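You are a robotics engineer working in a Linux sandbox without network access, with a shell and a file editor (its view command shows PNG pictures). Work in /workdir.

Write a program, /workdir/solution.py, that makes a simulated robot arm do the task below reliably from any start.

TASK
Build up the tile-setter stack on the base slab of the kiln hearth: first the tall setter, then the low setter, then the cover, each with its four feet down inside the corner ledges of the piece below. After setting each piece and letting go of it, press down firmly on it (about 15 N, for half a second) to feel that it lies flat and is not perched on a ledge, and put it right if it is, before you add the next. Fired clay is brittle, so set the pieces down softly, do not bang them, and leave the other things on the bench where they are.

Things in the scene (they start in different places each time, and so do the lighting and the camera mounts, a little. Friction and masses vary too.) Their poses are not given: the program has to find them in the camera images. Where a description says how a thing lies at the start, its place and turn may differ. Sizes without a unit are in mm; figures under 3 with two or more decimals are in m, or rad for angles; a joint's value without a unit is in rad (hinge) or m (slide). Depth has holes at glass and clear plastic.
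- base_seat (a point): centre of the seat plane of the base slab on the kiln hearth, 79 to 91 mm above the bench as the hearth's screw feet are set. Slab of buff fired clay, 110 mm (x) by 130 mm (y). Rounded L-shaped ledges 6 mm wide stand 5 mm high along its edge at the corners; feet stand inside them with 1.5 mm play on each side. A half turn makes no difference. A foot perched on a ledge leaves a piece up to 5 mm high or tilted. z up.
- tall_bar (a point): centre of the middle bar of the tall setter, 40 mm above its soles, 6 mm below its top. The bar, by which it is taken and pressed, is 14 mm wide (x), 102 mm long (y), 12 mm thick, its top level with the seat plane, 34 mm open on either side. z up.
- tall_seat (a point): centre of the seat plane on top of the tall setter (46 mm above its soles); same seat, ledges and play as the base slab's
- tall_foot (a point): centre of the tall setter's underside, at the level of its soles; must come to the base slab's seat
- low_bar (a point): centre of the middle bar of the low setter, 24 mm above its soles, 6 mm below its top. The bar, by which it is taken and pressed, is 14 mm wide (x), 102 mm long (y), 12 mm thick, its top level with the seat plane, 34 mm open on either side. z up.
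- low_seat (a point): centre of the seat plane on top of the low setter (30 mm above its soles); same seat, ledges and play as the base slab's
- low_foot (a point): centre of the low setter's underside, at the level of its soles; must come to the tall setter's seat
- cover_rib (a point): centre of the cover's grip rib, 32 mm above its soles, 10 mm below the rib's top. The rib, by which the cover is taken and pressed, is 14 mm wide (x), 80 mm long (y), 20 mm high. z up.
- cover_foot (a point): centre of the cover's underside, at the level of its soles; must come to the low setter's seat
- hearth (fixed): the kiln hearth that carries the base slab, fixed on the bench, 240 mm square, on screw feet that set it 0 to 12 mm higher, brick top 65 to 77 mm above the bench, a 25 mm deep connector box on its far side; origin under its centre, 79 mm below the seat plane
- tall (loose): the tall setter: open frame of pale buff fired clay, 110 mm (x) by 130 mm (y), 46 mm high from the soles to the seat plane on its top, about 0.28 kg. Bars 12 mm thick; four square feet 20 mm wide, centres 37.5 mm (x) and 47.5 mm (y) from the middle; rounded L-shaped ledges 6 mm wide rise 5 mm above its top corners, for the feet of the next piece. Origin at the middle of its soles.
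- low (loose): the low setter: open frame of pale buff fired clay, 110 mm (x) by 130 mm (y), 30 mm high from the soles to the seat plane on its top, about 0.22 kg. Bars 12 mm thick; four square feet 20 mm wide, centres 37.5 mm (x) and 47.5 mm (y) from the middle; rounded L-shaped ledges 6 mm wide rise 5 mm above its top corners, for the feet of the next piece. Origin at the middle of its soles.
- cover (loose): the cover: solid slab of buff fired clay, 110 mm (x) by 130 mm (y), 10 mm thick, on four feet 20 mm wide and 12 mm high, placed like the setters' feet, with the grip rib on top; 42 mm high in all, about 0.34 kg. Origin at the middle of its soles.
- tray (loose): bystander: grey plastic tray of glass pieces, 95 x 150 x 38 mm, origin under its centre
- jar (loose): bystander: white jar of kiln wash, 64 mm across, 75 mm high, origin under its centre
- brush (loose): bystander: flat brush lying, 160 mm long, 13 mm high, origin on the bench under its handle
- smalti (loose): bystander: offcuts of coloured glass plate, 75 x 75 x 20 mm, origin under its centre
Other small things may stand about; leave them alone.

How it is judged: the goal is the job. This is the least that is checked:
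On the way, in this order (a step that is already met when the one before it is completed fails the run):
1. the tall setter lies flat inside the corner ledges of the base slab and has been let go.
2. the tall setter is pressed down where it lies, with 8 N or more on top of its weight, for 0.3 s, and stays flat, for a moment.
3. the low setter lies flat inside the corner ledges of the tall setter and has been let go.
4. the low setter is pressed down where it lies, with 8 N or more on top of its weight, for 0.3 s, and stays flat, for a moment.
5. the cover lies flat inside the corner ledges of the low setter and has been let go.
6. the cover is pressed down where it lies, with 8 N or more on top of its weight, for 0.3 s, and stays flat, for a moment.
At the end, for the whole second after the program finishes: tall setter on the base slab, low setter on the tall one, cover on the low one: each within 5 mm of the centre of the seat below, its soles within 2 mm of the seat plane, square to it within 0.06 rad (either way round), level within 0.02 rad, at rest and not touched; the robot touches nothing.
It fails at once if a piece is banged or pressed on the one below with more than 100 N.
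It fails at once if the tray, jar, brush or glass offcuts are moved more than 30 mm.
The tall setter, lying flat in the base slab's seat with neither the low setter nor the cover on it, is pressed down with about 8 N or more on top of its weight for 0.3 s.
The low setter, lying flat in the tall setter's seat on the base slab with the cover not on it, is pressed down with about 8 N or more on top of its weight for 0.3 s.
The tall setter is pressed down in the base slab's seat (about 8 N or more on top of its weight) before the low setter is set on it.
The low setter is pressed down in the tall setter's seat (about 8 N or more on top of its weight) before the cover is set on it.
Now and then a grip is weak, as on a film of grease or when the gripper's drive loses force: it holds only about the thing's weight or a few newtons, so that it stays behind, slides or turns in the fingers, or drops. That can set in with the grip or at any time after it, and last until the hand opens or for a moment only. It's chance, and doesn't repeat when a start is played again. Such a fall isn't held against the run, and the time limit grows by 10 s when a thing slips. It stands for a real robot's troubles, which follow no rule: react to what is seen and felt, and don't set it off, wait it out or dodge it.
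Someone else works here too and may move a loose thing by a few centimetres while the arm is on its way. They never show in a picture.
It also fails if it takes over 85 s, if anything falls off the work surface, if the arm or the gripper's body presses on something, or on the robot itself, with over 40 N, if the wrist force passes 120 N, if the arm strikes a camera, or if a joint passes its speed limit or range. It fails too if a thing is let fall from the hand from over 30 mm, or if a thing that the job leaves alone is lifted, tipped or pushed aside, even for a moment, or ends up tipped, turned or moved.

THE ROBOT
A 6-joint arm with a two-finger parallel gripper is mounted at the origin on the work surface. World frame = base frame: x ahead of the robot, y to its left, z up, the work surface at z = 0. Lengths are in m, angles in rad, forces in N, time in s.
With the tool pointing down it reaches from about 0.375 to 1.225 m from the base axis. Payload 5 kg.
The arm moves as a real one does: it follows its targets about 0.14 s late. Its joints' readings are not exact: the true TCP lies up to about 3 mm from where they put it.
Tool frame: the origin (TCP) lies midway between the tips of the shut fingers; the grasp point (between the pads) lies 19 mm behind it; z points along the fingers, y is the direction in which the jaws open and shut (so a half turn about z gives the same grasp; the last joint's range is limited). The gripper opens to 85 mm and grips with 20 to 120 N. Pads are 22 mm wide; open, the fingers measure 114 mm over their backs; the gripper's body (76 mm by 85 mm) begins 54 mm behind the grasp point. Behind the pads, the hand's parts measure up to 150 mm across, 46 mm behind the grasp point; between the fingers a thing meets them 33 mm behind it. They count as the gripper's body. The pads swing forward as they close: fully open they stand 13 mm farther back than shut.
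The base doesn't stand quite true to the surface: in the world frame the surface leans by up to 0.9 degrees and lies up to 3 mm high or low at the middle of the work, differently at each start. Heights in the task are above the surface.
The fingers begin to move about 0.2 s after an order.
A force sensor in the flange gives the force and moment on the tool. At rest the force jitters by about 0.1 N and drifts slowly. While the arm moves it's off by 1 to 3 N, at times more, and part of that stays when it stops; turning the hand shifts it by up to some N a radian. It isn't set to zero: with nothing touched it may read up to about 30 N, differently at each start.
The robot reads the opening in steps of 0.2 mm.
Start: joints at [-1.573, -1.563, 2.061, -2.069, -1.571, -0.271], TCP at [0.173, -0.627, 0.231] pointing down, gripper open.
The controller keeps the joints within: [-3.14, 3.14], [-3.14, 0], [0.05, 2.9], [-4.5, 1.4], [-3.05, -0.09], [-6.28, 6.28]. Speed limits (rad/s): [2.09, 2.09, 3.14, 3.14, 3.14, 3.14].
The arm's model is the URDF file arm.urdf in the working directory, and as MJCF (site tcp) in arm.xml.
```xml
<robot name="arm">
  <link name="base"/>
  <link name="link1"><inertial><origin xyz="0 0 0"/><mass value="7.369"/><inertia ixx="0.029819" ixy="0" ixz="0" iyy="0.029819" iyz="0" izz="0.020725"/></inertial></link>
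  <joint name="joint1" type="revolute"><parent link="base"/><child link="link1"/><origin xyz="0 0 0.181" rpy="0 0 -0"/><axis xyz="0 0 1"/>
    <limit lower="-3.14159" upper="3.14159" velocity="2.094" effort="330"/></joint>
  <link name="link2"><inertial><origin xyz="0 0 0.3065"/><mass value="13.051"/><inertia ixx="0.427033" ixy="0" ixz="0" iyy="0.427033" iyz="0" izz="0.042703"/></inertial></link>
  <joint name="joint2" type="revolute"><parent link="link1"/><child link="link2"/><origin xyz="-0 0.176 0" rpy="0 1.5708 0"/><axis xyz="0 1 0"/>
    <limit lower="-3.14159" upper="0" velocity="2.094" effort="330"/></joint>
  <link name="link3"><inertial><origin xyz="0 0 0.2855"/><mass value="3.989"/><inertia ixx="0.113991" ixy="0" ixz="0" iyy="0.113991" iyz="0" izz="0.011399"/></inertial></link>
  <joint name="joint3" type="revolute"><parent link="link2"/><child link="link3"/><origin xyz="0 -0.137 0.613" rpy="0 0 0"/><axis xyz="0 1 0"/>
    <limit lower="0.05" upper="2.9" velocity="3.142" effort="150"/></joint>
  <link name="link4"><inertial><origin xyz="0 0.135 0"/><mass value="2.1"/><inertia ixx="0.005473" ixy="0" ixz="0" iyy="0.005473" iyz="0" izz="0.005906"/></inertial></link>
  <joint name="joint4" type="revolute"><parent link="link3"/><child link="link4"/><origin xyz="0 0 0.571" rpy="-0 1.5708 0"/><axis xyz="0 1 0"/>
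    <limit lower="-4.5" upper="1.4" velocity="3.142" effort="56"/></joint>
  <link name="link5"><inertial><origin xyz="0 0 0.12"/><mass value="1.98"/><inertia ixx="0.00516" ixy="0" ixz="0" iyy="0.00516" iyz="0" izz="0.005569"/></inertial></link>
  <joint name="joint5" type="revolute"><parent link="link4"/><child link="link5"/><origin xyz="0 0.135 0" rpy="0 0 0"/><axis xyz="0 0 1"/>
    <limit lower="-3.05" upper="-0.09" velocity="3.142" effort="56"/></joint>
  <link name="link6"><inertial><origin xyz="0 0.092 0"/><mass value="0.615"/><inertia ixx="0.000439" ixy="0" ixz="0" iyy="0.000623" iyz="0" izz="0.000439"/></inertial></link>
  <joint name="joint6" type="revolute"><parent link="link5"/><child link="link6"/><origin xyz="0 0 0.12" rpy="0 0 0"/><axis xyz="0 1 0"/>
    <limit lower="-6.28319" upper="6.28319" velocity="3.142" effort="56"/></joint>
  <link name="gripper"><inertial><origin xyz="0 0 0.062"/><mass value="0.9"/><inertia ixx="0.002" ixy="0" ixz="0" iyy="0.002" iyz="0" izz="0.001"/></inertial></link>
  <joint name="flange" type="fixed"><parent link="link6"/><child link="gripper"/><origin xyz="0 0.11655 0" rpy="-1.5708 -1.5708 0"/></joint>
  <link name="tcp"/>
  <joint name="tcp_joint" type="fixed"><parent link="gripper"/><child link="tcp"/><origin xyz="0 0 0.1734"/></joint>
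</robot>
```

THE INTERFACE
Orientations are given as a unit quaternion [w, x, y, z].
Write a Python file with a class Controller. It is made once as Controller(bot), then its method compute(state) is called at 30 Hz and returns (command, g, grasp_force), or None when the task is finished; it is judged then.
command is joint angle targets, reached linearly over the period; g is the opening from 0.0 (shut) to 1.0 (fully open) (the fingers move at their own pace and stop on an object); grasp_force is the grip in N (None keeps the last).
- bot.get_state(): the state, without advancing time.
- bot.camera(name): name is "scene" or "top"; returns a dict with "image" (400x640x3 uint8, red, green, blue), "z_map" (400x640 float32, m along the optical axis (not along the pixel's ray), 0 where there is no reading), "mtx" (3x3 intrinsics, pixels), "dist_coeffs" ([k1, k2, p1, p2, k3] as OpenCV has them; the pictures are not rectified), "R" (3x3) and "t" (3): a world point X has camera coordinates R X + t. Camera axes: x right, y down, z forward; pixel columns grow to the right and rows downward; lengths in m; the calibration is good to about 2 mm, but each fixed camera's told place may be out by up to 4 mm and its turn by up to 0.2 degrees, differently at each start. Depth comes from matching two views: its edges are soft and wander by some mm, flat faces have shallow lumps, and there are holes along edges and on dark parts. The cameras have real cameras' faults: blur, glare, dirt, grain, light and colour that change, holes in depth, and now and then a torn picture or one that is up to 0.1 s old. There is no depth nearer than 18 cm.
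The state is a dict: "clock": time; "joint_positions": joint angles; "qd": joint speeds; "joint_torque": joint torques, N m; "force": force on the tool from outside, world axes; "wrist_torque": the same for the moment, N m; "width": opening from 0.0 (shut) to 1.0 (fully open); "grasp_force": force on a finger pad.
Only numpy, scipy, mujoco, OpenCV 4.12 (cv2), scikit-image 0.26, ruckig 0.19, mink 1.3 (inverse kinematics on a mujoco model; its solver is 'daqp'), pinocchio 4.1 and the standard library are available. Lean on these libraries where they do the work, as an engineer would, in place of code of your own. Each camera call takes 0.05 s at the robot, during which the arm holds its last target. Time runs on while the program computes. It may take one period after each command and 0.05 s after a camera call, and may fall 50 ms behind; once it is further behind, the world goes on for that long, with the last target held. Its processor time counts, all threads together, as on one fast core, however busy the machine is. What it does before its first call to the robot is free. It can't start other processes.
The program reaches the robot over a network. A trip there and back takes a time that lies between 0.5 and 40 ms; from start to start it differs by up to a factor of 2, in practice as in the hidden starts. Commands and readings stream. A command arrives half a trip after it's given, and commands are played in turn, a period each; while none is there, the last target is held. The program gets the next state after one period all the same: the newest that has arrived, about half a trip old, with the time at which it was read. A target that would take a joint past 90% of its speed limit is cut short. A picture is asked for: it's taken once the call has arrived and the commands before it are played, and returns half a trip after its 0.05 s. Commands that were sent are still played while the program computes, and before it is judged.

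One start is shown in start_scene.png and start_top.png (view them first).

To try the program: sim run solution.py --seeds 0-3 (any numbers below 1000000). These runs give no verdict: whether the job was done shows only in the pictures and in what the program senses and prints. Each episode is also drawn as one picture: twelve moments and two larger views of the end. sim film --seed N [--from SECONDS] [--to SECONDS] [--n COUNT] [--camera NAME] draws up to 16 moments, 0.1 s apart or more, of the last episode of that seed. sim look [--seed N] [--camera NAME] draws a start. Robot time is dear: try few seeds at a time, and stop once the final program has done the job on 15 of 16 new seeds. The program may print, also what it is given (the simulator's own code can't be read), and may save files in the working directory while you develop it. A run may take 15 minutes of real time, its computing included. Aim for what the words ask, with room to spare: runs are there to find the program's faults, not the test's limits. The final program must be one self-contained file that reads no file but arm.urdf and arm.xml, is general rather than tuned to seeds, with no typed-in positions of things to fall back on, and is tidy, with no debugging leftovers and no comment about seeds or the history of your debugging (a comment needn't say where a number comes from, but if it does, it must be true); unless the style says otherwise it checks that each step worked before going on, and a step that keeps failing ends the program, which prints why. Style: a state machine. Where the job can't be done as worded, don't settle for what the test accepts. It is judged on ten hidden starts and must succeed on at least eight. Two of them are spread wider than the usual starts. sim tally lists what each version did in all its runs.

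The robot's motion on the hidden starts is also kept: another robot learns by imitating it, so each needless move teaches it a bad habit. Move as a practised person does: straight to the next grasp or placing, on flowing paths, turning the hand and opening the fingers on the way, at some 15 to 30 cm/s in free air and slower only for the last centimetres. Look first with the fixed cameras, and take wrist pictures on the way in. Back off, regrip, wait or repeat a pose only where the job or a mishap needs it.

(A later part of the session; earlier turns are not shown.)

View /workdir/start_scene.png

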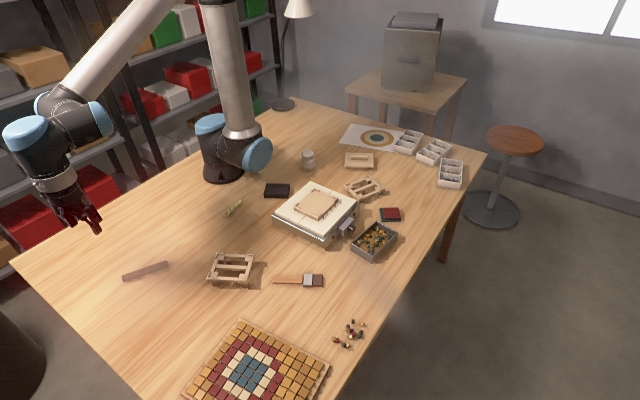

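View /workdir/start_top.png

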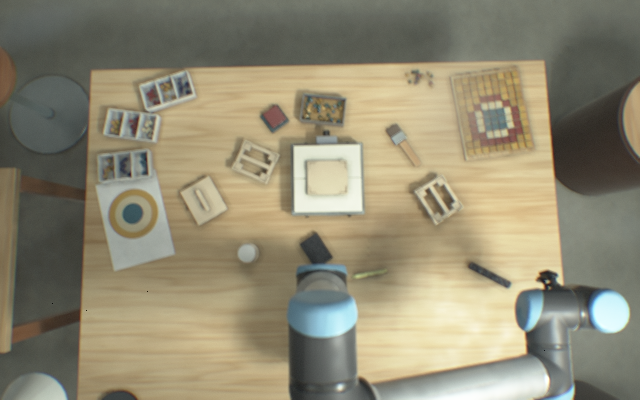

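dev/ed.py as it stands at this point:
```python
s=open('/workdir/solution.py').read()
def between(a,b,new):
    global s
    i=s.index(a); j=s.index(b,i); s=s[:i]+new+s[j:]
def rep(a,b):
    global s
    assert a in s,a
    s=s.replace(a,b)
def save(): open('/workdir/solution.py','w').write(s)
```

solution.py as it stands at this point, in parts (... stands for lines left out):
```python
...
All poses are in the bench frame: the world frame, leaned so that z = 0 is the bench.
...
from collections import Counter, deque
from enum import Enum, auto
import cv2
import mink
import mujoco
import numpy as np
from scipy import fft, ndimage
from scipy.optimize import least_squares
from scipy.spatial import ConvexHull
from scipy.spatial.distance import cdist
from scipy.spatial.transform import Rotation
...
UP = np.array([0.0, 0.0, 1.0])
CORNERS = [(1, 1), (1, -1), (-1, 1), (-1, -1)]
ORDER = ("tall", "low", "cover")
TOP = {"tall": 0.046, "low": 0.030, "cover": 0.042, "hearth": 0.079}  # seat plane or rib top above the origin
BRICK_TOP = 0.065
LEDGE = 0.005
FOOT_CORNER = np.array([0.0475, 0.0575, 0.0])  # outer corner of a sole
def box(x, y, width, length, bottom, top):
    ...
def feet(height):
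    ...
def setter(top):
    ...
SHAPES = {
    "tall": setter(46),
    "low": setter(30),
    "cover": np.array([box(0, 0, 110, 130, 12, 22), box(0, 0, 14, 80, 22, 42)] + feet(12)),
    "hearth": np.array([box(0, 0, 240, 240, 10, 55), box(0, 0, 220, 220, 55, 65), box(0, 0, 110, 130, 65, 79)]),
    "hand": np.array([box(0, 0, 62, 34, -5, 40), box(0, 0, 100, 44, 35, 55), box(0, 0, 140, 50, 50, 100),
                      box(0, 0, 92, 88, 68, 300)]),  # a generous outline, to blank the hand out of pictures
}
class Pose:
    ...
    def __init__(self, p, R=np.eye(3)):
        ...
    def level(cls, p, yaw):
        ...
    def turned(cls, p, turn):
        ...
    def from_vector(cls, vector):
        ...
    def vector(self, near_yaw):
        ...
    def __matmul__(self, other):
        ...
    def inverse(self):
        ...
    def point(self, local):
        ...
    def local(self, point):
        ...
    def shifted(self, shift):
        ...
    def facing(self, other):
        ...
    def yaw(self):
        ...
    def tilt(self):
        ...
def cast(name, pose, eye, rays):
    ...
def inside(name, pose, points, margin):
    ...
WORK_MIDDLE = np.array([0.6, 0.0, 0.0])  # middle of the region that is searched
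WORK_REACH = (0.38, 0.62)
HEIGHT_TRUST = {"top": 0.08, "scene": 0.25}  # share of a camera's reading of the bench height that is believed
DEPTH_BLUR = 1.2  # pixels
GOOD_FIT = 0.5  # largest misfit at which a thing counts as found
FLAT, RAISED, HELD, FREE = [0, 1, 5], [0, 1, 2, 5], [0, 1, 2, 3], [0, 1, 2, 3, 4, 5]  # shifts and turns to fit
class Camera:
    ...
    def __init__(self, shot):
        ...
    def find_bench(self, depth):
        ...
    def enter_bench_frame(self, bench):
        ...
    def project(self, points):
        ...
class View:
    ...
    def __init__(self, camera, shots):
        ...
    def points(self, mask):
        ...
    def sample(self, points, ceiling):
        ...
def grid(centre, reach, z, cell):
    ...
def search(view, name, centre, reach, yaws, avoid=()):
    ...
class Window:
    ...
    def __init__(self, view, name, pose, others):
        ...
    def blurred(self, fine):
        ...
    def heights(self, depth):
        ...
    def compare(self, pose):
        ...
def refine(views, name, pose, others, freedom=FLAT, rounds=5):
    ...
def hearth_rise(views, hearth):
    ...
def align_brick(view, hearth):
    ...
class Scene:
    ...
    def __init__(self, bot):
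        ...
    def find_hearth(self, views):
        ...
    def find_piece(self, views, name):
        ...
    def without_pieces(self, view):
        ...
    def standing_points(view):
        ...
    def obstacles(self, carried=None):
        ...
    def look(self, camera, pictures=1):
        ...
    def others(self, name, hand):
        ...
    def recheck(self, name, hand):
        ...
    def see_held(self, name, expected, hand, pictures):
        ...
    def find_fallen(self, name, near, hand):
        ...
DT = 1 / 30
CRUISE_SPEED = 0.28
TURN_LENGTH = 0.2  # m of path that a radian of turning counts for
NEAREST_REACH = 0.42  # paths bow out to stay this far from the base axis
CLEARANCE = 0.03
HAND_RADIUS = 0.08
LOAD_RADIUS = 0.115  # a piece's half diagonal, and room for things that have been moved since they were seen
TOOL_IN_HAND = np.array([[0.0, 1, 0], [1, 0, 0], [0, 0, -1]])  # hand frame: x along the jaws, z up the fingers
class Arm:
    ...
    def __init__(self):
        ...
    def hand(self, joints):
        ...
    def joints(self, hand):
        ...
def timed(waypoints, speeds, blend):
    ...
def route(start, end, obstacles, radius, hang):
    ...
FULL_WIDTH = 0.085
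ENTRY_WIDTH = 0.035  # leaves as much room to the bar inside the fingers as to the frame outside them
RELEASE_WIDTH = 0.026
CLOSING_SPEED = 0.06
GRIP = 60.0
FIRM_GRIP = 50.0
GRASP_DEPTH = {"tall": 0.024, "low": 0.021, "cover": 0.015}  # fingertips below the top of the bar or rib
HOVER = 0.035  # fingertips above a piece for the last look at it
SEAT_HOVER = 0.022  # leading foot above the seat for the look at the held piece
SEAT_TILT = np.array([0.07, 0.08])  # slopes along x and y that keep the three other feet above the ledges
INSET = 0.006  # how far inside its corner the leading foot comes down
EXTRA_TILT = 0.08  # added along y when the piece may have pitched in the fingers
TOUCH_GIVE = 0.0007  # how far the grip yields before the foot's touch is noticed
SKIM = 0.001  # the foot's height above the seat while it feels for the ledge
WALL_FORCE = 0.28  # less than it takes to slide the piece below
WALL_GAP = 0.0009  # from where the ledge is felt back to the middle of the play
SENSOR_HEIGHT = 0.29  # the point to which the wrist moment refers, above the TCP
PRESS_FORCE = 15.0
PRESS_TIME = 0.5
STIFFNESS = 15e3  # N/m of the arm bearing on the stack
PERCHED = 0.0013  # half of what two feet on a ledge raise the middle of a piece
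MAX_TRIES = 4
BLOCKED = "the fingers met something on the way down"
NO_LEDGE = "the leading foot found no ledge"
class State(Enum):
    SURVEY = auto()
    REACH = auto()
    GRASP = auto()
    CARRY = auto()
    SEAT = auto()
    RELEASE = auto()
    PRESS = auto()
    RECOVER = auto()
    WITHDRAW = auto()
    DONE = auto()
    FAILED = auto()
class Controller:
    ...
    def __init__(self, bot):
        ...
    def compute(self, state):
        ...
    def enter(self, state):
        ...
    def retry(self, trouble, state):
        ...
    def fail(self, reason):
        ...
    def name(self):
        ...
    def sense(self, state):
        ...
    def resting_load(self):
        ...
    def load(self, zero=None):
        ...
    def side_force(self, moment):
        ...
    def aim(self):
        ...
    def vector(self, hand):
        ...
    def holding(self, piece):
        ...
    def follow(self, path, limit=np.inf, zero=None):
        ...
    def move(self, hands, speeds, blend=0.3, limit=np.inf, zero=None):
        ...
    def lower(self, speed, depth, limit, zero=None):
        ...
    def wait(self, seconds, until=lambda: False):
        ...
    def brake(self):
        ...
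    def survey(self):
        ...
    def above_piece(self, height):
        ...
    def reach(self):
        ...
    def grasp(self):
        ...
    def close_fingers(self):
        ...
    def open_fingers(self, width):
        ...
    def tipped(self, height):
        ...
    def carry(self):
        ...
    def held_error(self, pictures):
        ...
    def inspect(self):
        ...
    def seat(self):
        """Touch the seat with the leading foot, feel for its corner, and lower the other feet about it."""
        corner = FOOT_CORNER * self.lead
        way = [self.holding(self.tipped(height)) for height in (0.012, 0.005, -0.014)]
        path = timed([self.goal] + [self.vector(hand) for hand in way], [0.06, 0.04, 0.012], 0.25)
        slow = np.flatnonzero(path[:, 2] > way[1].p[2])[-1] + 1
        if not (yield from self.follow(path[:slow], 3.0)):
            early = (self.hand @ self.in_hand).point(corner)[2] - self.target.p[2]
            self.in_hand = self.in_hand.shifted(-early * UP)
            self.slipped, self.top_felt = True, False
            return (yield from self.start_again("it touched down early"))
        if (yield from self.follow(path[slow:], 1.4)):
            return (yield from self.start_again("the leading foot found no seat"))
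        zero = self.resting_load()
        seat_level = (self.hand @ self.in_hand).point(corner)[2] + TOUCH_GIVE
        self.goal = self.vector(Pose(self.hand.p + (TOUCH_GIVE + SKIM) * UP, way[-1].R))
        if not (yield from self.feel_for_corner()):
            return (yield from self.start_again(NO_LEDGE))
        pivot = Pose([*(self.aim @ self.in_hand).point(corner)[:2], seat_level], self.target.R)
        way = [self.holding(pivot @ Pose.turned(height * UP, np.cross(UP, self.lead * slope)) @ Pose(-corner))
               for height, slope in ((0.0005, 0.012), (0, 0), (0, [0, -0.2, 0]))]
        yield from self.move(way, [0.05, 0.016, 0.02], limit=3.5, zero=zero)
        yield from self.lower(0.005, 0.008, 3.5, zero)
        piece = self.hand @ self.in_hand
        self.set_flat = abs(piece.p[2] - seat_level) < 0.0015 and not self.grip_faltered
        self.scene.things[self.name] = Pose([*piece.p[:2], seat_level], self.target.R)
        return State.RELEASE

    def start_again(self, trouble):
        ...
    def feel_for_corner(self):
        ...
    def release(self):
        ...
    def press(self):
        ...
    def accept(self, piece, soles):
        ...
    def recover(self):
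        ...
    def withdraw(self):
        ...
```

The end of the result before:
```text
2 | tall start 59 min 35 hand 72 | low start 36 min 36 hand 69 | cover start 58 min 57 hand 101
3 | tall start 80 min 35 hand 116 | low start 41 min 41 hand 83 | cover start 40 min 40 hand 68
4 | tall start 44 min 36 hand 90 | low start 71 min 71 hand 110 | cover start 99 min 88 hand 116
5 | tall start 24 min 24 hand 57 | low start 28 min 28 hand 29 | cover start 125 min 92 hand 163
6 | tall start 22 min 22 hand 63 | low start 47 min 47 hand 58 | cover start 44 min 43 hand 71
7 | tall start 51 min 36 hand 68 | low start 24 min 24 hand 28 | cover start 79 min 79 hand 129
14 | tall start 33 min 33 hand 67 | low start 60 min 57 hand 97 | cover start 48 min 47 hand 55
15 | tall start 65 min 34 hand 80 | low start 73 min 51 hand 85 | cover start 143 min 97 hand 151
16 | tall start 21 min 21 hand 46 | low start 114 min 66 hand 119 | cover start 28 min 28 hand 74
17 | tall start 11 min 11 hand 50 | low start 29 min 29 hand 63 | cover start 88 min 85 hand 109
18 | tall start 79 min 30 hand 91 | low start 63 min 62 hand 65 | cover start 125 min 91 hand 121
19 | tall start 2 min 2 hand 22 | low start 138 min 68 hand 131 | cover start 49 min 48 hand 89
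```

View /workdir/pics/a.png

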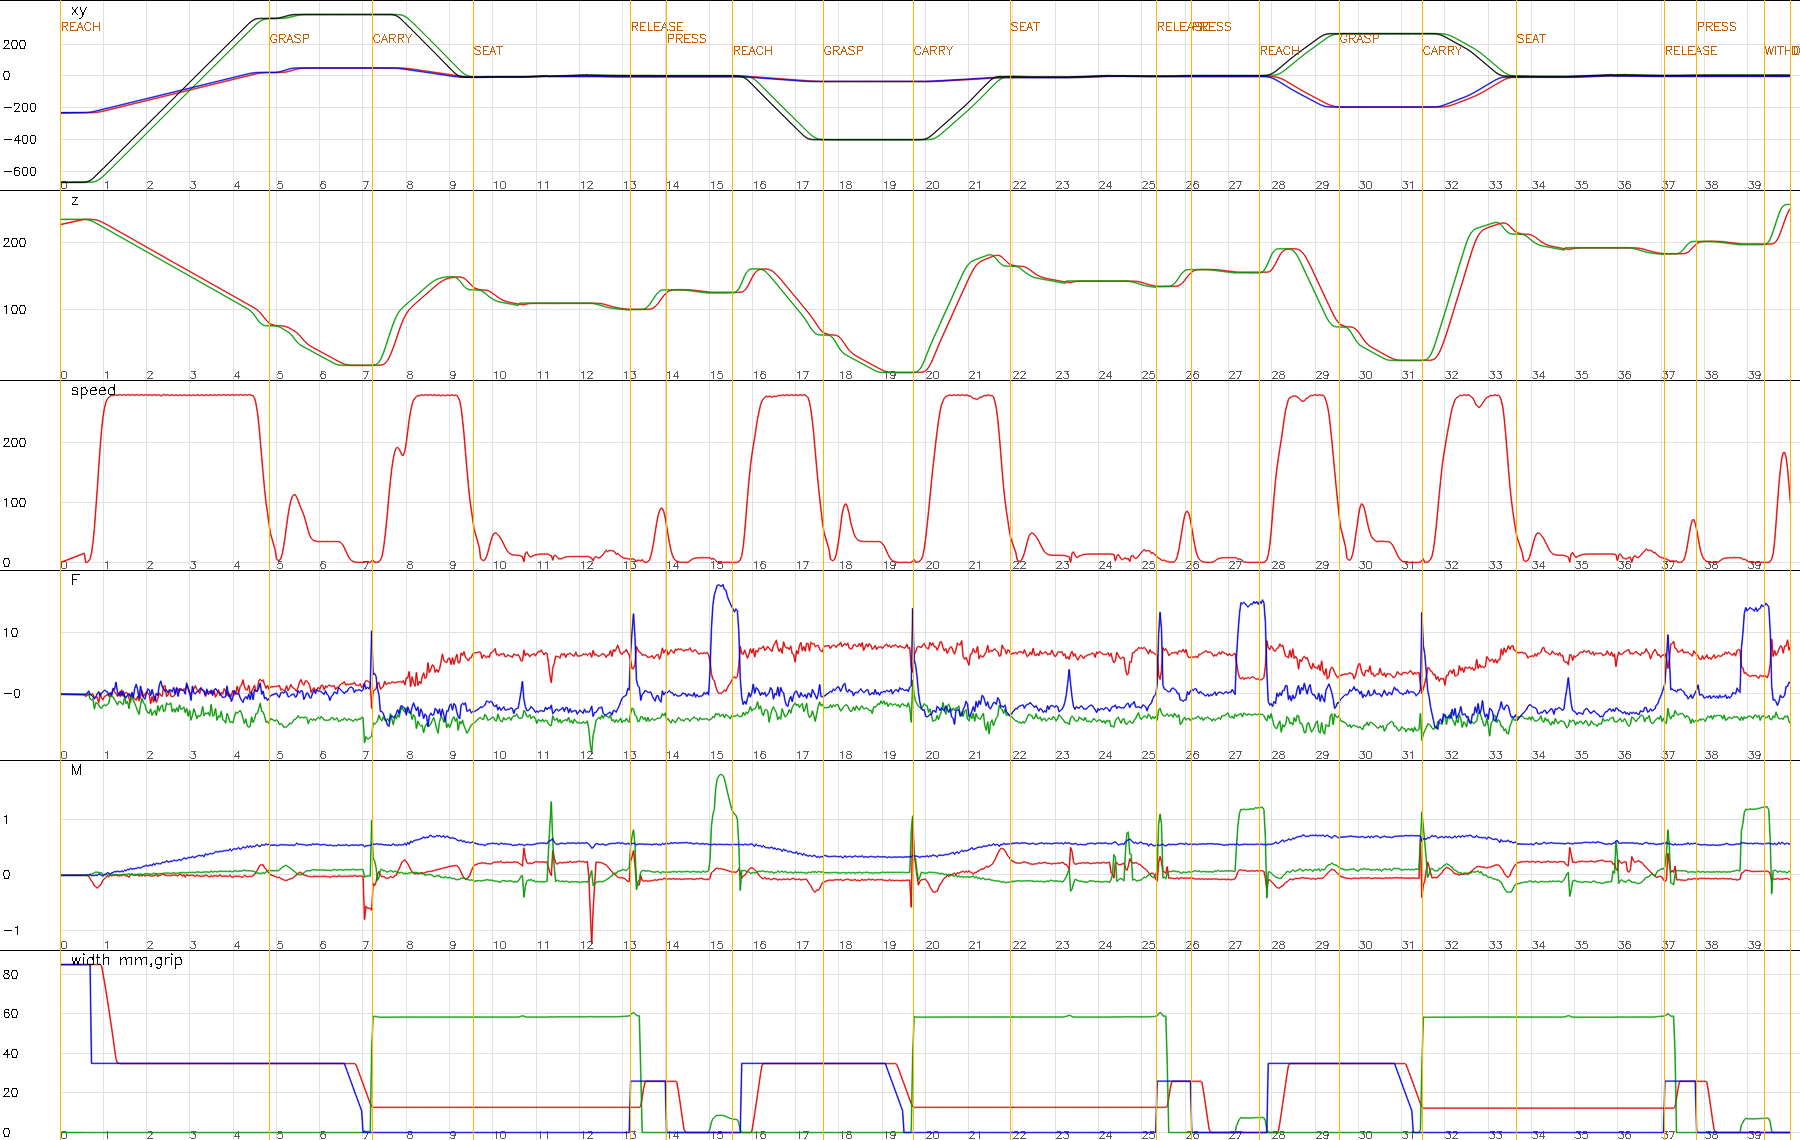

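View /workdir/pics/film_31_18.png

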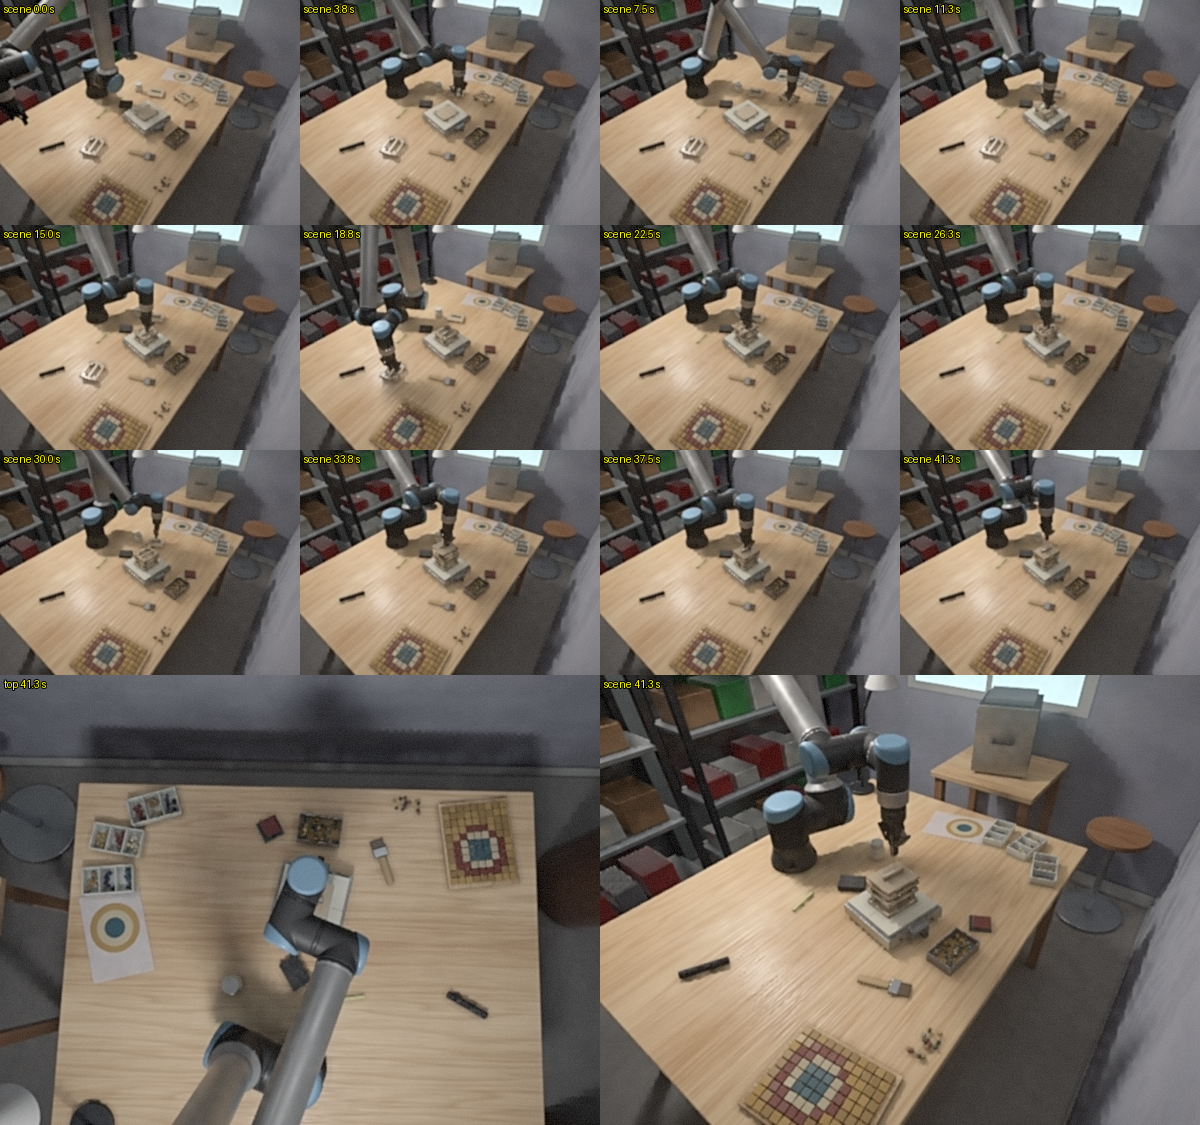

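```bash
cd /workdir; cat > dev/gr.py <<'E'
import pickle,numpy as np,sys
for k in sys.argv[1:]:
    log,shots,info=pickle.load(open(f'data/r{k}.pkl','rb')); out=[]
    for i in range(1,len(log)):
        if log[i]['tag']=='CARRY' and log[i-1]['tag']=='GRASP':
            y=log[i]['at'][3]; ax=np.array([np.cos(y),np.sin(y)]); m=np.array([l['wrist_torque'] for l in log[i-16:i]]); m-=m[:3].mean(0)
            f=np.c_[-m[:,1],m[:,0]]@ax/.3; j=np.flatnonzero(abs(f)>.6)
            e=0 if not len(j) else (log[i-16+j[0]]['width']*85-13.5)/2*np.sign(f[j[0]])
            out.append('%5.1f %s'%(abs(e),np.round(-e*ax)))
    pk=[]
    for i in range(1,len(log)):
        if log[i]['tag']=='RELEASE' and log[i-1]['tag']=='SEAT': pk.append(round(max(l['force'][2] for l in log[i-2:i+6])-log[i-15]['force'][2]))
    print(k,*out,pk,sep=' | ')
E
python dev/gr.py 1 2 3 4 5 6 7 8 14 15 16 17 18 19
```

```text
1 |   5.2 [-1.  5.] |   0.3 [-0. -0.] | [11]
2 |   2.6 [-0.  3.] |   2.6 [2. 1.] |   2.6 [ 2. -1.] | [6, 7, 8]
3 |   0.0 [-0.  0.] |   0.0 [-0. -0.] |   0.0 [ 0. -0.] | [9, 9, 10]
4 |   2.6 [-0. -3.] |   0.2 [-0.  0.] |   3.6 [ 0. -4.] | [13, 12, 12]
5 |   0.6 [-0. -0.] |   1.6 [-0. -2.] |   0.6 [-1.  0.] | [13, 12, 8]
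6 |   1.9 [-1. -2.] |   0.0 [ 0. -0.] |   3.9 [-2. -3.] | [14, 15, 13]
7 |   0.0 [-0. -0.] |   0.0 [-0. -0.] |   0.0 [-0.  0.] | [19, 14, 11]
8 |   0.0 [-0. -0.] |   3.9 [-4. -1.] |   0.0 [-0. -0.] |   0.0 [-0. -0.] |   0.0 [ 0. -0.] | [11, 18, 23, 5, 14]
14 |   0.6 [-0. -1.] |   1.6 [-2. -0.] |   3.6 [-1.  3.] | [20, 14, 13]
15 |   2.6 [-3.  0.] |   2.6 [-2. -1.] |   0.3 [-0.  0.] | [13, 18, 15]
16 |   0.0 [0. 0.] |   0.0 [-0. -0.] |   0.0 [ 0. -0.] | [19, 14, 9]
17 |   2.2 [-2. -1.] |   4.2 [ 2. -4.] |   0.3 [0. 0.] | [15, 14, 17]
18 |   0.2 [-0. -0.] |   3.6 [-4. -0.] |   0.6 [1. 0.] | [17, 14, 17]
19 |   4.5 [1. 4.] |   0.6 [1. 0.] |   0.6 [ 0. -1.] | [16, 15, 12]
```

```bash
cd /workdir; python - <<'E'
import sys; sys.path.insert(0,'dev')
from ed import *
rep("((0.0005, 0.012), (0, 0), (0, [0, -0.2, 0]))","((0.0005, 0.022), (0, 0), (0, [0, -0.2, 0]))")
rep("[0.05, 0.016, 0.02]","[0.06, 0.016, 0.018]")
save()
E
awk 'length>120{print FILENAME": "FNR": "length}' solution.py; wc -l solution.py; sed -n '/^# -* motion/,$p' solution.py
```

```text
solution.py: 468: 122
solution.py: 508: 123
solution.py: 522: 123
981 solution.py
# ---------------------------------------------------------------- motion

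DT = 1 / 30
CRUISE_SPEED = 0.28
TURN_LENGTH = 0.2  # m of path that a radian of turning counts for
NEAREST_REACH = 0.42  # paths bow out to stay this far from the base axis
CLEARANCE = 0.03
HAND_RADIUS = 0.08
LOAD_RADIUS = 0.115  # a piece's half diagonal, and room for things that have been moved since they were seen
TOOL_IN_HAND = np.array([[0.0, 1, 0], [1, 0, 0], [0, 0, -1]])  # hand frame: x along the jaws, z up the fingers


class Arm:
    """Kinematics between joint angles and the hand's pose (origin at the TCP)."""

    def __init__(self):
        self.model = mujoco.MjModel.from_xml_path("arm.xml")
        self.data = mujoco.MjData(self.model)
        self.commanded = mink.Configuration(self.model)
        self.task = mink.FrameTask("tcp", "site", position_cost=1.0, orientation_cost=1.0)
        self.bench = Pose([0, 0, 0])

    def hand(self, joints):
        self.data.qpos[:] = joints
        mujoco.mj_kinematics(self.model, self.data)
        site = self.data.site("tcp")
        return self.bench.inverse() @ Pose(site.xpos, site.xmat.reshape(3, 3) @ TOOL_IN_HAND)

    def joints(self, hand):
        world = self.bench @ hand
        self.task.set_target(mink.SE3.from_rotation_and_translation(mink.SO3.from_matrix(world.R @ TOOL_IN_HAND), world.p))
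        for _ in range(2):
            self.commanded.integrate_inplace(mink.solve_ik(self.commanded, [self.task], 1.0, "daqp", damping=1e-8), 1.0)
        return self.commanded.q.copy()


def timed(waypoints, speeds, blend):
    """One goal per period along the waypoints, with start, stop and corners rounded over the blend time."""
    waypoints = np.array(waypoints)
    steps = np.diff(waypoints, axis=0)
    lengths = np.maximum(np.linalg.norm(steps[:, :3], axis=1), TURN_LENGTH * np.linalg.norm(steps[:, 3:], axis=1))
    times = np.r_[0, np.cumsum(lengths / speeds + 1e-9)]
    kernel = np.hanning(round(blend / DT) + 2)[1:-1]
    ticks = np.arange(2 - len(kernel), np.ceil(times[-1] / DT) + len(kernel)) * DT
    return np.array([np.convolve(np.interp(ticks, times, axis), kernel / kernel.sum(), "valid") for axis in waypoints.T]).T


def route(start, end, obstacles, radius, hang):
    """The shortest way over the obstacles for a load of that radius, hanging that far below the TCP."""
    share = np.linspace(0, 1, 41)
    way = start + share[:, None] * (end - start)
    span = np.linalg.norm(end[:2] - start[:2])
    if span < 0.03:
        return timed([start, end], CRUISE_SPEED / 2, 0.3)
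    reach = np.linalg.norm(way[:, :2], axis=1)
    bulge = 4 * share * (1 - share)
    bow = np.max((min(NEAREST_REACH, reach[0], reach[-1]) - reach)[1:-1] / bulge[1:-1], initial=0)
    way[:, :2] += bow * bulge[:, None] * way[:, :2] / reach[:, None]
    floor = np.where(cdist(way[:, :2], obstacles[:, :2]) < radius, obstacles[:, 2], 0).max(1) + hang + CLEARANCE
    floor[[0, -1]] = np.maximum(floor[[0, -1]], [start[2], end[2] + 0.02])
    outline = np.r_[np.c_[share, floor], [[0, -1], [1, -1]]]
    ridge = np.sort(ConvexHull(outline).vertices)[:-2]
    way[:, 2] = np.interp(share, share[ridge], floor[ridge])
    return timed([start, *way, end], np.r_[0.2, np.full(40, CRUISE_SPEED), 0.14], 0.4)


# ---------------------------------------------------------------- the job

FULL_WIDTH = 0.085
ENTRY_WIDTH = 0.035  # leaves as much room to the bar inside the fingers as to the frame outside them
RELEASE_WIDTH = 0.026
CLOSING_SPEED = 0.06
GRIP = 60.0
FIRM_GRIP = 50.0
GRASP_DEPTH = {"tall": 0.024, "low": 0.021, "cover": 0.015}  # fingertips below the top of the bar or rib
HOVER = 0.035  # fingertips above a piece for the last look at it
SEAT_HOVER = 0.022  # leading foot above the seat for the look at the held piece
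SEAT_TILT = np.array([0.07, 0.08])  # slopes along x and y that keep the three other feet above the ledges
INSET = 0.006  # how far inside its corner the leading foot comes down
EXTRA_TILT = 0.08  # added along y when the piece may have pitched in the fingers
TOUCH_GIVE = 0.0007  # how far the grip yields before the foot's touch is noticed
SKIM = 0.001  # the foot's height above the seat while it feels for the ledge
WALL_FORCE = 0.28  # less than it takes to slide the piece below
WALL_GAP = 0.0009  # from where the ledge is felt back to the middle of the play
SENSOR_HEIGHT = 0.29  # the point to which the wrist moment refers, above the TCP
PRESS_FORCE = 15.0
PRESS_TIME = 0.5
STIFFNESS = 15e3  # N/m of the arm bearing on the stack
PERCHED = 0.0013  # half of what two feet on a ledge raise the middle of a piece
MAX_TRIES = 4
BLOCKED = "the fingers met something on the way down"
NO_LEDGE = "the leading foot found no ledge"


class State(Enum):
    SURVEY = auto()
    REACH = auto()
    GRASP = auto()
    CARRY = auto()
    SEAT = auto()
    RELEASE = auto()
    PRESS = auto()
    RECOVER = auto()
    WITHDRAW = auto()
    DONE = auto()
    FAILED = auto()


class Controller:
    """The state machine. Each state is a generator that yields once per period and returns the next state."""

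    def __init__(self, bot):
        self.bot, self.arm = bot, Arm()
        self.handlers = {
            State.SURVEY: self.survey, State.REACH: self.reach, State.GRASP: self.grasp, State.CARRY: self.carry,
            State.SEAT: self.seat, State.RELEASE: self.release, State.PRESS: self.press,
            State.RECOVER: self.recover, State.WITHDRAW: self.withdraw,
        }
        self.scene = None
        self.placed = 0  # pieces that have been pressed and found flat
        self.tries = Counter()
        self.target = None  # the seat to be filled, where the arm finds it
        self.bench_height = 0.0  # where the arm finds the bench
        self.in_hand = None  # the held piece's pose in the hand frame
        self.top_felt = False  # whether the piece's top was touched before it was grasped
        self.grip_faltered = False  # whether the grip has weakened since the held piece was last looked at
        self.slipped = False  # whether the piece's pose in the hand is known only from a picture
        self.lead = np.array([1, 1, 0])  # the corner that is seated first
        self.set_flat = False  # whether all soles were felt to reach the level of the leading foot
        self.forces, self.moments, self.goals = deque(maxlen=12), deque(maxlen=12), deque(maxlen=2)
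        self.goal, self.opening = np.zeros(6), FULL_WIDTH
        self.state, self.action = State.SURVEY, self.survey()

    def compute(self, state):
        self.sense(state)
        if self.state in (State.CARRY, State.SEAT):
            self.grip_faltered |= self.grip < FIRM_GRIP
            if self.width < 0.006:
                self.enter(self.retry("slipped out of the fingers", State.RECOVER))
        while self.state not in (State.DONE, State.FAILED):
            try:
                next(self.action)
            except StopIteration as finished:
                self.enter(finished.value)
            else:
                self.goals.append(self.goal.copy())
                return self.arm.joints(Pose.from_vector(self.goal)), self.opening / FULL_WIDTH, GRIP
        return None

    def enter(self, state):
        self.state = state
        if state in self.handlers:
            self.action = self.handlers[state]()

    def retry(self, trouble, state):
        """Go to the state that deals with the trouble, or give up if it keeps coming back."""
        self.tries[trouble] += 1
        if self.tries[trouble] >= MAX_TRIES:
            return self.fail(f"{trouble}, {MAX_TRIES} times")
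        print(f"{self.name}: {trouble}")
        return state

    def fail(self, reason):
        print(f"Stopped at the {self.name} piece: {reason}")
        return State.FAILED

    @property
    def name(self):
        return ORDER[self.placed]

    # ------------------------------------------------------------ sensing and moving

    def sense(self, state):
        self.joints = np.array(state["joint_positions"])
        self.hand = self.arm.hand(self.joints)
        self.width, self.grip = state["width"] * FULL_WIDTH, state["grasp_force"]
        self.forces.append(np.array(state["force"]))
        self.moments.append(np.array(state["wrist_torque"]))

    def resting_load(self):
        """The upward force a moment ago. The sensor has no fixed zero, so contact is judged against this."""
        return np.median([force[2] for force in list(self.forces)[:8]])

    def load(self, zero=None):
        return self.forces[-1][2] - (self.resting_load() if zero is None else zero)

    def side_force(self, moment):
        """The force at the soles along the seat's axes, read from the moment, which is far less noisy."""
        mx, my, _ = moment @ self.target.R
        return np.array([-my, mx]) / (SENSOR_HEIGHT - self.in_hand.p[2])

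    @property
    def aim(self):
        return Pose.from_vector(self.goal)

    def vector(self, hand):
        return hand.vector(self.goal[3])

    def holding(self, piece):
        """The hand pose that puts the held piece at a pose."""
        return piece @ self.in_hand.inverse()

    def follow(self, path, limit=np.inf, zero=None):
        """Play a path. Returns False, and stays where the hand is, if the load passes the limit."""
        for goal in path:
            if self.load(zero) > limit:
                self.goal = self.vector(self.hand)
                return False
            self.goal = goal.copy()
            yield
        return True

    def move(self, hands, speeds, blend=0.3, limit=np.inf, zero=None):
        return self.follow(timed([self.goal] + [self.vector(hand) for hand in hands], speeds, blend), limit, zero)

    def lower(self, speed, depth, limit, zero=None):
        """Go straight down until the load passes the limit. Returns whether it did."""
        return not (yield from self.move([self.aim.shifted(-depth * UP)], speed, 0.1, limit, zero))

    def wait(self, seconds, until=lambda: False):
        for _ in range(round(seconds / DT)):
            if until():
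                return True
            yield
        return until()

    def brake(self):
        """Come to a stop, going no lower than the hand is now."""
        step = self.goals[-1] - self.goals[0]
        step[2], self.goal[2] = max(step[2], 0.0005), max(self.goal[2], self.hand.p[2])
        yield from self.follow(self.goal + np.cumsum(np.linspace(0.9, 0.1, 7))[:, None] * step)

    # ------------------------------------------------------------ states

    def survey(self):
        """Find the bench, the hearth and the three pieces."""
        self.scene = Scene(self.bot)
        self.arm.bench = self.scene.bench
        self.arm.commanded.update(self.joints)
        self.goal = self.vector(self.arm.hand(self.joints))
        missing = [name for name in ("hearth", *ORDER) if name not in self.scene.things]
        if missing:
            yield
            return self.retry(f"could not find {', '.join(missing)}", State.SURVEY)
        self.bench_height = self.scene.bench_height
        self.target = self.scene.things["hearth"].shifted((TOP["hearth"] + self.bench_height) * UP)
        return State.REACH

    def above_piece(self, height):
        """The hand square over the piece's bar, its fingertips that high above it."""
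        piece = self.scene.things[self.name].facing(self.aim).shifted(self.bench_height * UP)
        sideways = (0.0, 0.0, 0.006, -0.006)[self.tries[BLOCKED]]  # if a fresh look did not help, the camera is off
        return piece @ Pose([sideways, 0, TOP[self.name] + height])

    def reach(self):
        """Travel to the piece, and look once more in case it has been moved meanwhile."""
        path = route(self.goal, self.vector(self.above_piece(HOVER)), self.scene.obstacles(), HAND_RADIUS, 0.0)
        yield from self.follow(path[:6])
        self.opening = ENTRY_WIDTH
        yield from self.follow(path[6:])
        if self.scene.things[self.name].p[2] == 0:
            moved = self.scene.recheck(self.name, self.aim)
            if moved:
                print(f"{self.name}: it has been moved")
                self.scene.things[self.name] = moved
        self.top_felt = False
        return State.GRASP

    def grasp(self):
        """Lower the fingers either side of the bar and close them."""
        depth, start = GRASP_DEPTH[self.name], self.above_piece(0).local(self.aim.p)
        way, speeds = [self.above_piece(min(0.009, start[2])), self.above_piece(-depth)], [0.12, 0.035]
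        if np.linalg.norm(start[:2]) > 0.004:
            way, speeds = [self.above_piece(0.022)] + way, [0.12] + speeds
        arrived = yield from self.move(way, speeds, limit=6.0)
        if not arrived:
            reached = -self.above_piece(0).local(self.hand.p)[2]
            if reached < depth - 0.008:
                self.goal[2] += 0.008
                yield from self.move([self.aim @ Pose((reached + HOVER) * UP)], 0.15)
                return self.retry(BLOCKED, State.RECOVER)
            self.goal[2] += 0.004
        yield from self.close_fingers()
        if not 0.009 < self.width < 0.017:
            yield from self.open_fingers(ENTRY_WIDTH)
            yield from self.move([self.above_piece(HOVER)], 0.15)
            return self.retry("the fingers did not close on the bar", State.RECOVER)
        if self.grip < FIRM_GRIP:
            yield from self.open_fingers(RELEASE_WIDTH)
            return self.retry("the grip is weak", State.GRASP)
        self.in_hand = Pose(-(self.above_piece(0).local(self.aim.p)[2] + TOP[self.name]) * UP)
        self.grip_faltered, self.slipped = False, self.aim.tilt > 0.01
        return State.CARRY

    def close_fingers(self):
        """Close gently. The pads swing forward as they close, so the hand gives way if they bear on something."""
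        zero = self.resting_load()
        for _ in range(round(1.2 / DT)):
            self.opening = self.opening - CLOSING_SPEED * DT if self.opening > 0.011 else 0.0
            self.goal[2] += 0.4 * max(0.0, self.load(zero) - 6.0) / STIFFNESS
            yield
            if self.grip > FIRM_GRIP or self.width < 0.006:
                break
        self.opening = 0.0

    def open_fingers(self, width):
        self.opening = width
        yield from self.wait(0.8, lambda: self.width > width - 0.004)

    def tipped(self, height):
        """The piece tipped onto its leading corner, that corner inside the seat's and that high above it."""
        misses = self.tries[NO_LEDGE]
        slope = (SEAT_TILT + [0, EXTRA_TILT * (self.slipped + 0.6 * misses)]) * self.lead[:2]
        corner = FOOT_CORNER * self.lead
        place = corner - (INSET + 0.003 * self.slipped + 0.004 * misses) * self.lead + height * UP
        return self.target @ Pose.turned(place, [-slope[1], slope[0], 0]) @ Pose(-corner)

    def carry(self):
        """Take the piece over the seat, turning and tipping it on the way, and see how it sits in the fingers."""
        piece = self.aim @ self.in_hand
        self.target = self.target.facing(piece)
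        self.lead = np.append(np.sign(self.target.R[:2, :2].T @ [1, 1]), 0)
        hang = 0.085 * np.sin(piece.tilt) - self.in_hand.p[2]
        end = self.vector(self.holding(self.tipped(SEAT_HOVER)))
        extra = 0.0  # more room for a piece that may have slid down the pads
        for goal in route(self.goal, end, self.scene.obstacles(self.name), LOAD_RADIUS, hang):
            if self.load() > 10.0 and self.hand.p[2] > goal[2] + 0.003:
                self.goal, self.grip_faltered = self.vector(self.hand.shifted(0.008 * UP)), True
                yield from self.move([self.aim.shifted(0.02 * UP)], 0.15)
                return self.retry("it met something on the way", State.CARRY)
            extra += 0.2 * (0.02 * self.grip_faltered - extra)
            self.goal = goal + np.r_[extra * UP, 0, 0, 0]
            yield
        self.inspect()
        return State.SEAT

    def held_error(self, pictures):
        """How the picture has the held piece shifted and pitched from where it is thought to be."""
        expected = self.aim @ self.in_hand
        seen = self.scene.see_held(self.name, expected, self.aim, pictures)
        if seen is None:
            return np.zeros(3), 0.0
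        camera_to_arm = (self.target.p - self.scene.things["hearth"].p) * [1, 1, 0]
        error = expected.inverse() @ seen.shifted(camera_to_arm)
        return error.p, Rotation.from_matrix(error.R).as_rotvec()[0]

    def inspect(self):
        """Correct the aim by a look at the held piece. Small errors may be the camera's and are heeded in part."""
        shift, pitch = self.held_error(1)
        if self.grip_faltered or self.slipped or shift[2] < -0.010 or abs(pitch) > 0.22:
            print(f"{self.name}: it may have moved in the fingers")
            self.slipped, self.top_felt, self.grip_faltered = True, False, False
            shift, pitch = self.held_error(3)
            pitch -= np.clip(pitch, -0.06, 0.06)
        else:
            shift, pitch = (shift - np.clip(0.4 * shift, -0.004, 0.004)) * [1, 1, 0], 0.0
        if self.placed:  # across the bar, seating the last piece has shown the place better than the camera can
            shift[0] = 0.0
        self.target = self.target @ Pose([-shift[0], 0, 0])  # across the bar the jaws leave no doubt about the piece
        self.in_hand = self.in_hand @ Pose.turned(shift * [0, 1, 1], [pitch, 0, 0])

    def seat(self):
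        """Touch the seat with the leading foot, feel for its corner, and lower the other feet about it."""
        corner = FOOT_CORNER * self.lead
        way = [self.holding(self.tipped(height)) for height in (0.012, 0.005, -0.014)]
        path = timed([self.goal] + [self.vector(hand) for hand in way], [0.06, 0.04, 0.012], 0.25)
        slow = np.flatnonzero(path[:, 2] > way[1].p[2])[-1] + 1
        if not (yield from self.follow(path[:slow], 3.0)):
            early = (self.hand @ self.in_hand).point(corner)[2] - self.target.p[2]
            self.in_hand = self.in_hand.shifted(-early * UP)
            self.slipped, self.top_felt = True, False
            return (yield from self.start_again("it touched down early"))
        if (yield from self.follow(path[slow:], 1.4)):
            return (yield from self.start_again("the leading foot found no seat"))
        zero = self.resting_load()
        seat_level = (self.hand @ self.in_hand).point(corner)[2] + TOUCH_GIVE
        self.goal = self.vector(Pose(self.hand.p + (TOUCH_GIVE + SKIM) * UP, way[-1].R))
        if not (yield from self.feel_for_corner()):
            return (yield from self.start_again(NO_LEDGE))
        pivot = Pose([*(self.aim @ self.in_hand).point(corner)[:2], seat_level], self.target.R)
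        way = [self.holding(pivot @ Pose.turned(height * UP, np.cross(UP, self.lead * slope)) @ Pose(-corner))
               for height, slope in ((0.0005, 0.022), (0, 0), (0, [0, -0.2, 0]))]
        yield from self.move(way, [0.06, 0.016, 0.018], limit=3.5, zero=zero)
        yield from self.lower(0.005, 0.008, 3.5, zero)
        piece = self.hand @ self.in_hand
        self.set_flat = abs(piece.p[2] - seat_level) < 0.0015 and not self.grip_faltered
        self.scene.things[self.name] = Pose([*piece.p[:2], seat_level], self.target.R)
        return State.RELEASE

    def start_again(self, trouble):
        """Raise the piece for another go. If the grip is too weak for that, leave it where it rests and press it."""
        if self.grip < FIRM_GRIP:
            self.set_flat = False
            self.scene.things[self.name] = Pose([*(self.hand @ self.in_hand).p[:2], self.target.p[2]], self.target.R)
            return self.retry("the grip is weak", State.RELEASE)
        yield from self.move([self.aim.shifted(0.015 * UP)], 0.06)
        self.inspect()
        return self.retry(trouble, State.SEAT)

    def feel_for_corner(self):
        """Move the leading foot outwards until it has met the ledge along both axes. Returns whether it has."""
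        outward = (self.target.R * self.lead).T[:2]
        start, seeking = self.goal[:3].copy(), np.array([True, True])
        zero = np.median(list(self.moments)[:8], 0)
        while seeking.any():
            yield from self.wait(0.1)
            for tick in range(90):
                push = -self.side_force(self.moments[-1] - zero) * self.lead[:2]
                if tick >= 4:
                    if (push * seeking).max() > WALL_FORCE:
                        break
                    zero += 0.2 * (self.moments[-1] - zero)
                if np.max(outward @ (self.goal[:3] - start)) > 0.026:
                    return False
                self.goal[:3] += 0.010 * DT * seeking @ outward
                yield
            axis = np.argmax(push * seeking)
            self.goal[:3] += (outward @ (self.hand.p - self.goal[:3]) * seeking) @ outward - WALL_GAP * outward[axis]
            seeking[axis] = False
        return True

    def release(self):
        """Let go, and bring the fingertips just above the bar."""
        self.opening = RELEASE_WIDTH
        if not (yield from self.wait(1.0, lambda: self.width > 0.016 and self.grip < 2)):
            return self.fail("the fingers do not open")
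        piece = self.scene.things[self.name]
        top = self.target.p[2] + TOP[self.name]
        room = (0.004 if self.placed else 0.006) + (0.0 if self.set_flat else 0.005)
        yield from self.move([Pose([*piece.p[:2], top + room], piece.R)], 0.1)
        return State.PRESS

    def press(self):
        """Press on the bar with the shut fingers, and judge by its height whether the piece lies flat."""
        name, piece = self.name, self.scene.things[self.name]
        self.opening = 0.0
        shut = yield from self.wait(0.8, lambda: self.width < 0.010)
        if not (shut and (yield from self.lower(0.008, 0.02, 3.0))):
            yield from self.open_fingers(ENTRY_WIDTH)
            return self.retry("it was not where it had been set down", State.RECOVER)
        zero = self.resting_load()
        self.goal[2] -= PRESS_FORCE / STIFFNESS
        heights = []
        for tick in range(60):
            yield
            if tick >= 5:
                self.goal[2] -= 0.12 * (PRESS_FORCE - self.load(zero)) / STIFFNESS
            heights = heights + [self.hand.p[2]] if self.load(zero) > 0.8 * PRESS_FORCE else []
            if len(heights) * DT >= PRESS_TIME:
                break
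        else:
            return self.retry("it gave way under the press", State.RECOVER)
        soles = heights[-1] - TOP[name]
        excess = soles - (self.target if self.placed or self.slipped else piece).p[2]
        if self.placed:
            flat = excess < PERCHED
        else:  # no earlier press gives the base slab's height: the set-down has to bear this one out
            flat = self.set_flat and excess < (PERCHED if self.top_felt else 0.002)
        if not flat or heights[0] - heights[-1] > PERCHED:
            self.scene.things[name] = Pose([*self.hand.p[:2], soles - self.bench_height], piece.R)
            self.top_felt = True
            yield from self.move([self.aim.shifted(0.005 * UP)], 0.05)
            yield from self.open_fingers(ENTRY_WIDTH)
            return self.retry("it was not felt to lie flat", State.GRASP)
        print(f"{name}: lies flat ({1000 * excess:+.1f} mm at {self.load(zero):.0f} N)")
        self.accept(piece, soles)
        return State.REACH if self.placed < len(ORDER) else State.WITHDRAW

    def accept(self, piece, soles):
        """Make the piece just pressed the next seat."""
        hearth = self.scene.things["hearth"]
        stacked = hearth.shifted((TOP["hearth"] + sum(TOP[name] for name in ORDER[:self.placed])) * UP)
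        self.scene.things[self.name] = stacked
        self.bench_height = soles - stacked.p[2]
        self.target = Pose([*piece.p[:2], soles + TOP[self.name]], piece.R)
        self.placed += 1
        self.tries.clear()

    def recover(self):
        """Find a piece that is not where it should be, first from here, then with the arm out of the way."""
        name, near = self.name, self.hand.p
        yield from self.brake()
        self.opening = ENTRY_WIDTH
        floor = self.target.p[2] if np.linalg.norm(self.goal[:2] - self.target.p[:2]) < 0.2 else 0.0
        yield from self.move([Pose.level([*self.goal[:2], max(self.goal[2], floor + 0.11)], self.goal[3])], 0.2)
        pose = self.scene.find_fallen(name, near, self.aim)
        if pose is None:
            aside = Pose.level([0, 0, 0], -0.6) @ Pose([*self.goal[:2], 0.25], self.aim.R)
            yield from self.follow(route(self.goal, self.vector(aside), self.scene.obstacles(), HAND_RADIUS, 0.0))
            pose = self.scene.find_fallen(name, near, self.aim)
        if pose is None:
            return self.fail("it can't be found")
        if pose.tilt > 0.9:
            return self.fail("it has fallen on its side or back, where it can't be taken by its bar")
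        if np.linalg.norm(pose.p[:2]) < 0.34:
            return self.fail("it has fallen out of reach")
        self.scene.things[name] = pose
        return State.REACH

    def withdraw(self):
        """Lift the hand off the finished stack."""
        yield from self.move([self.aim.shifted(0.06 * UP)], 0.2)
        print("The stack is complete")
        return State.DONE
```

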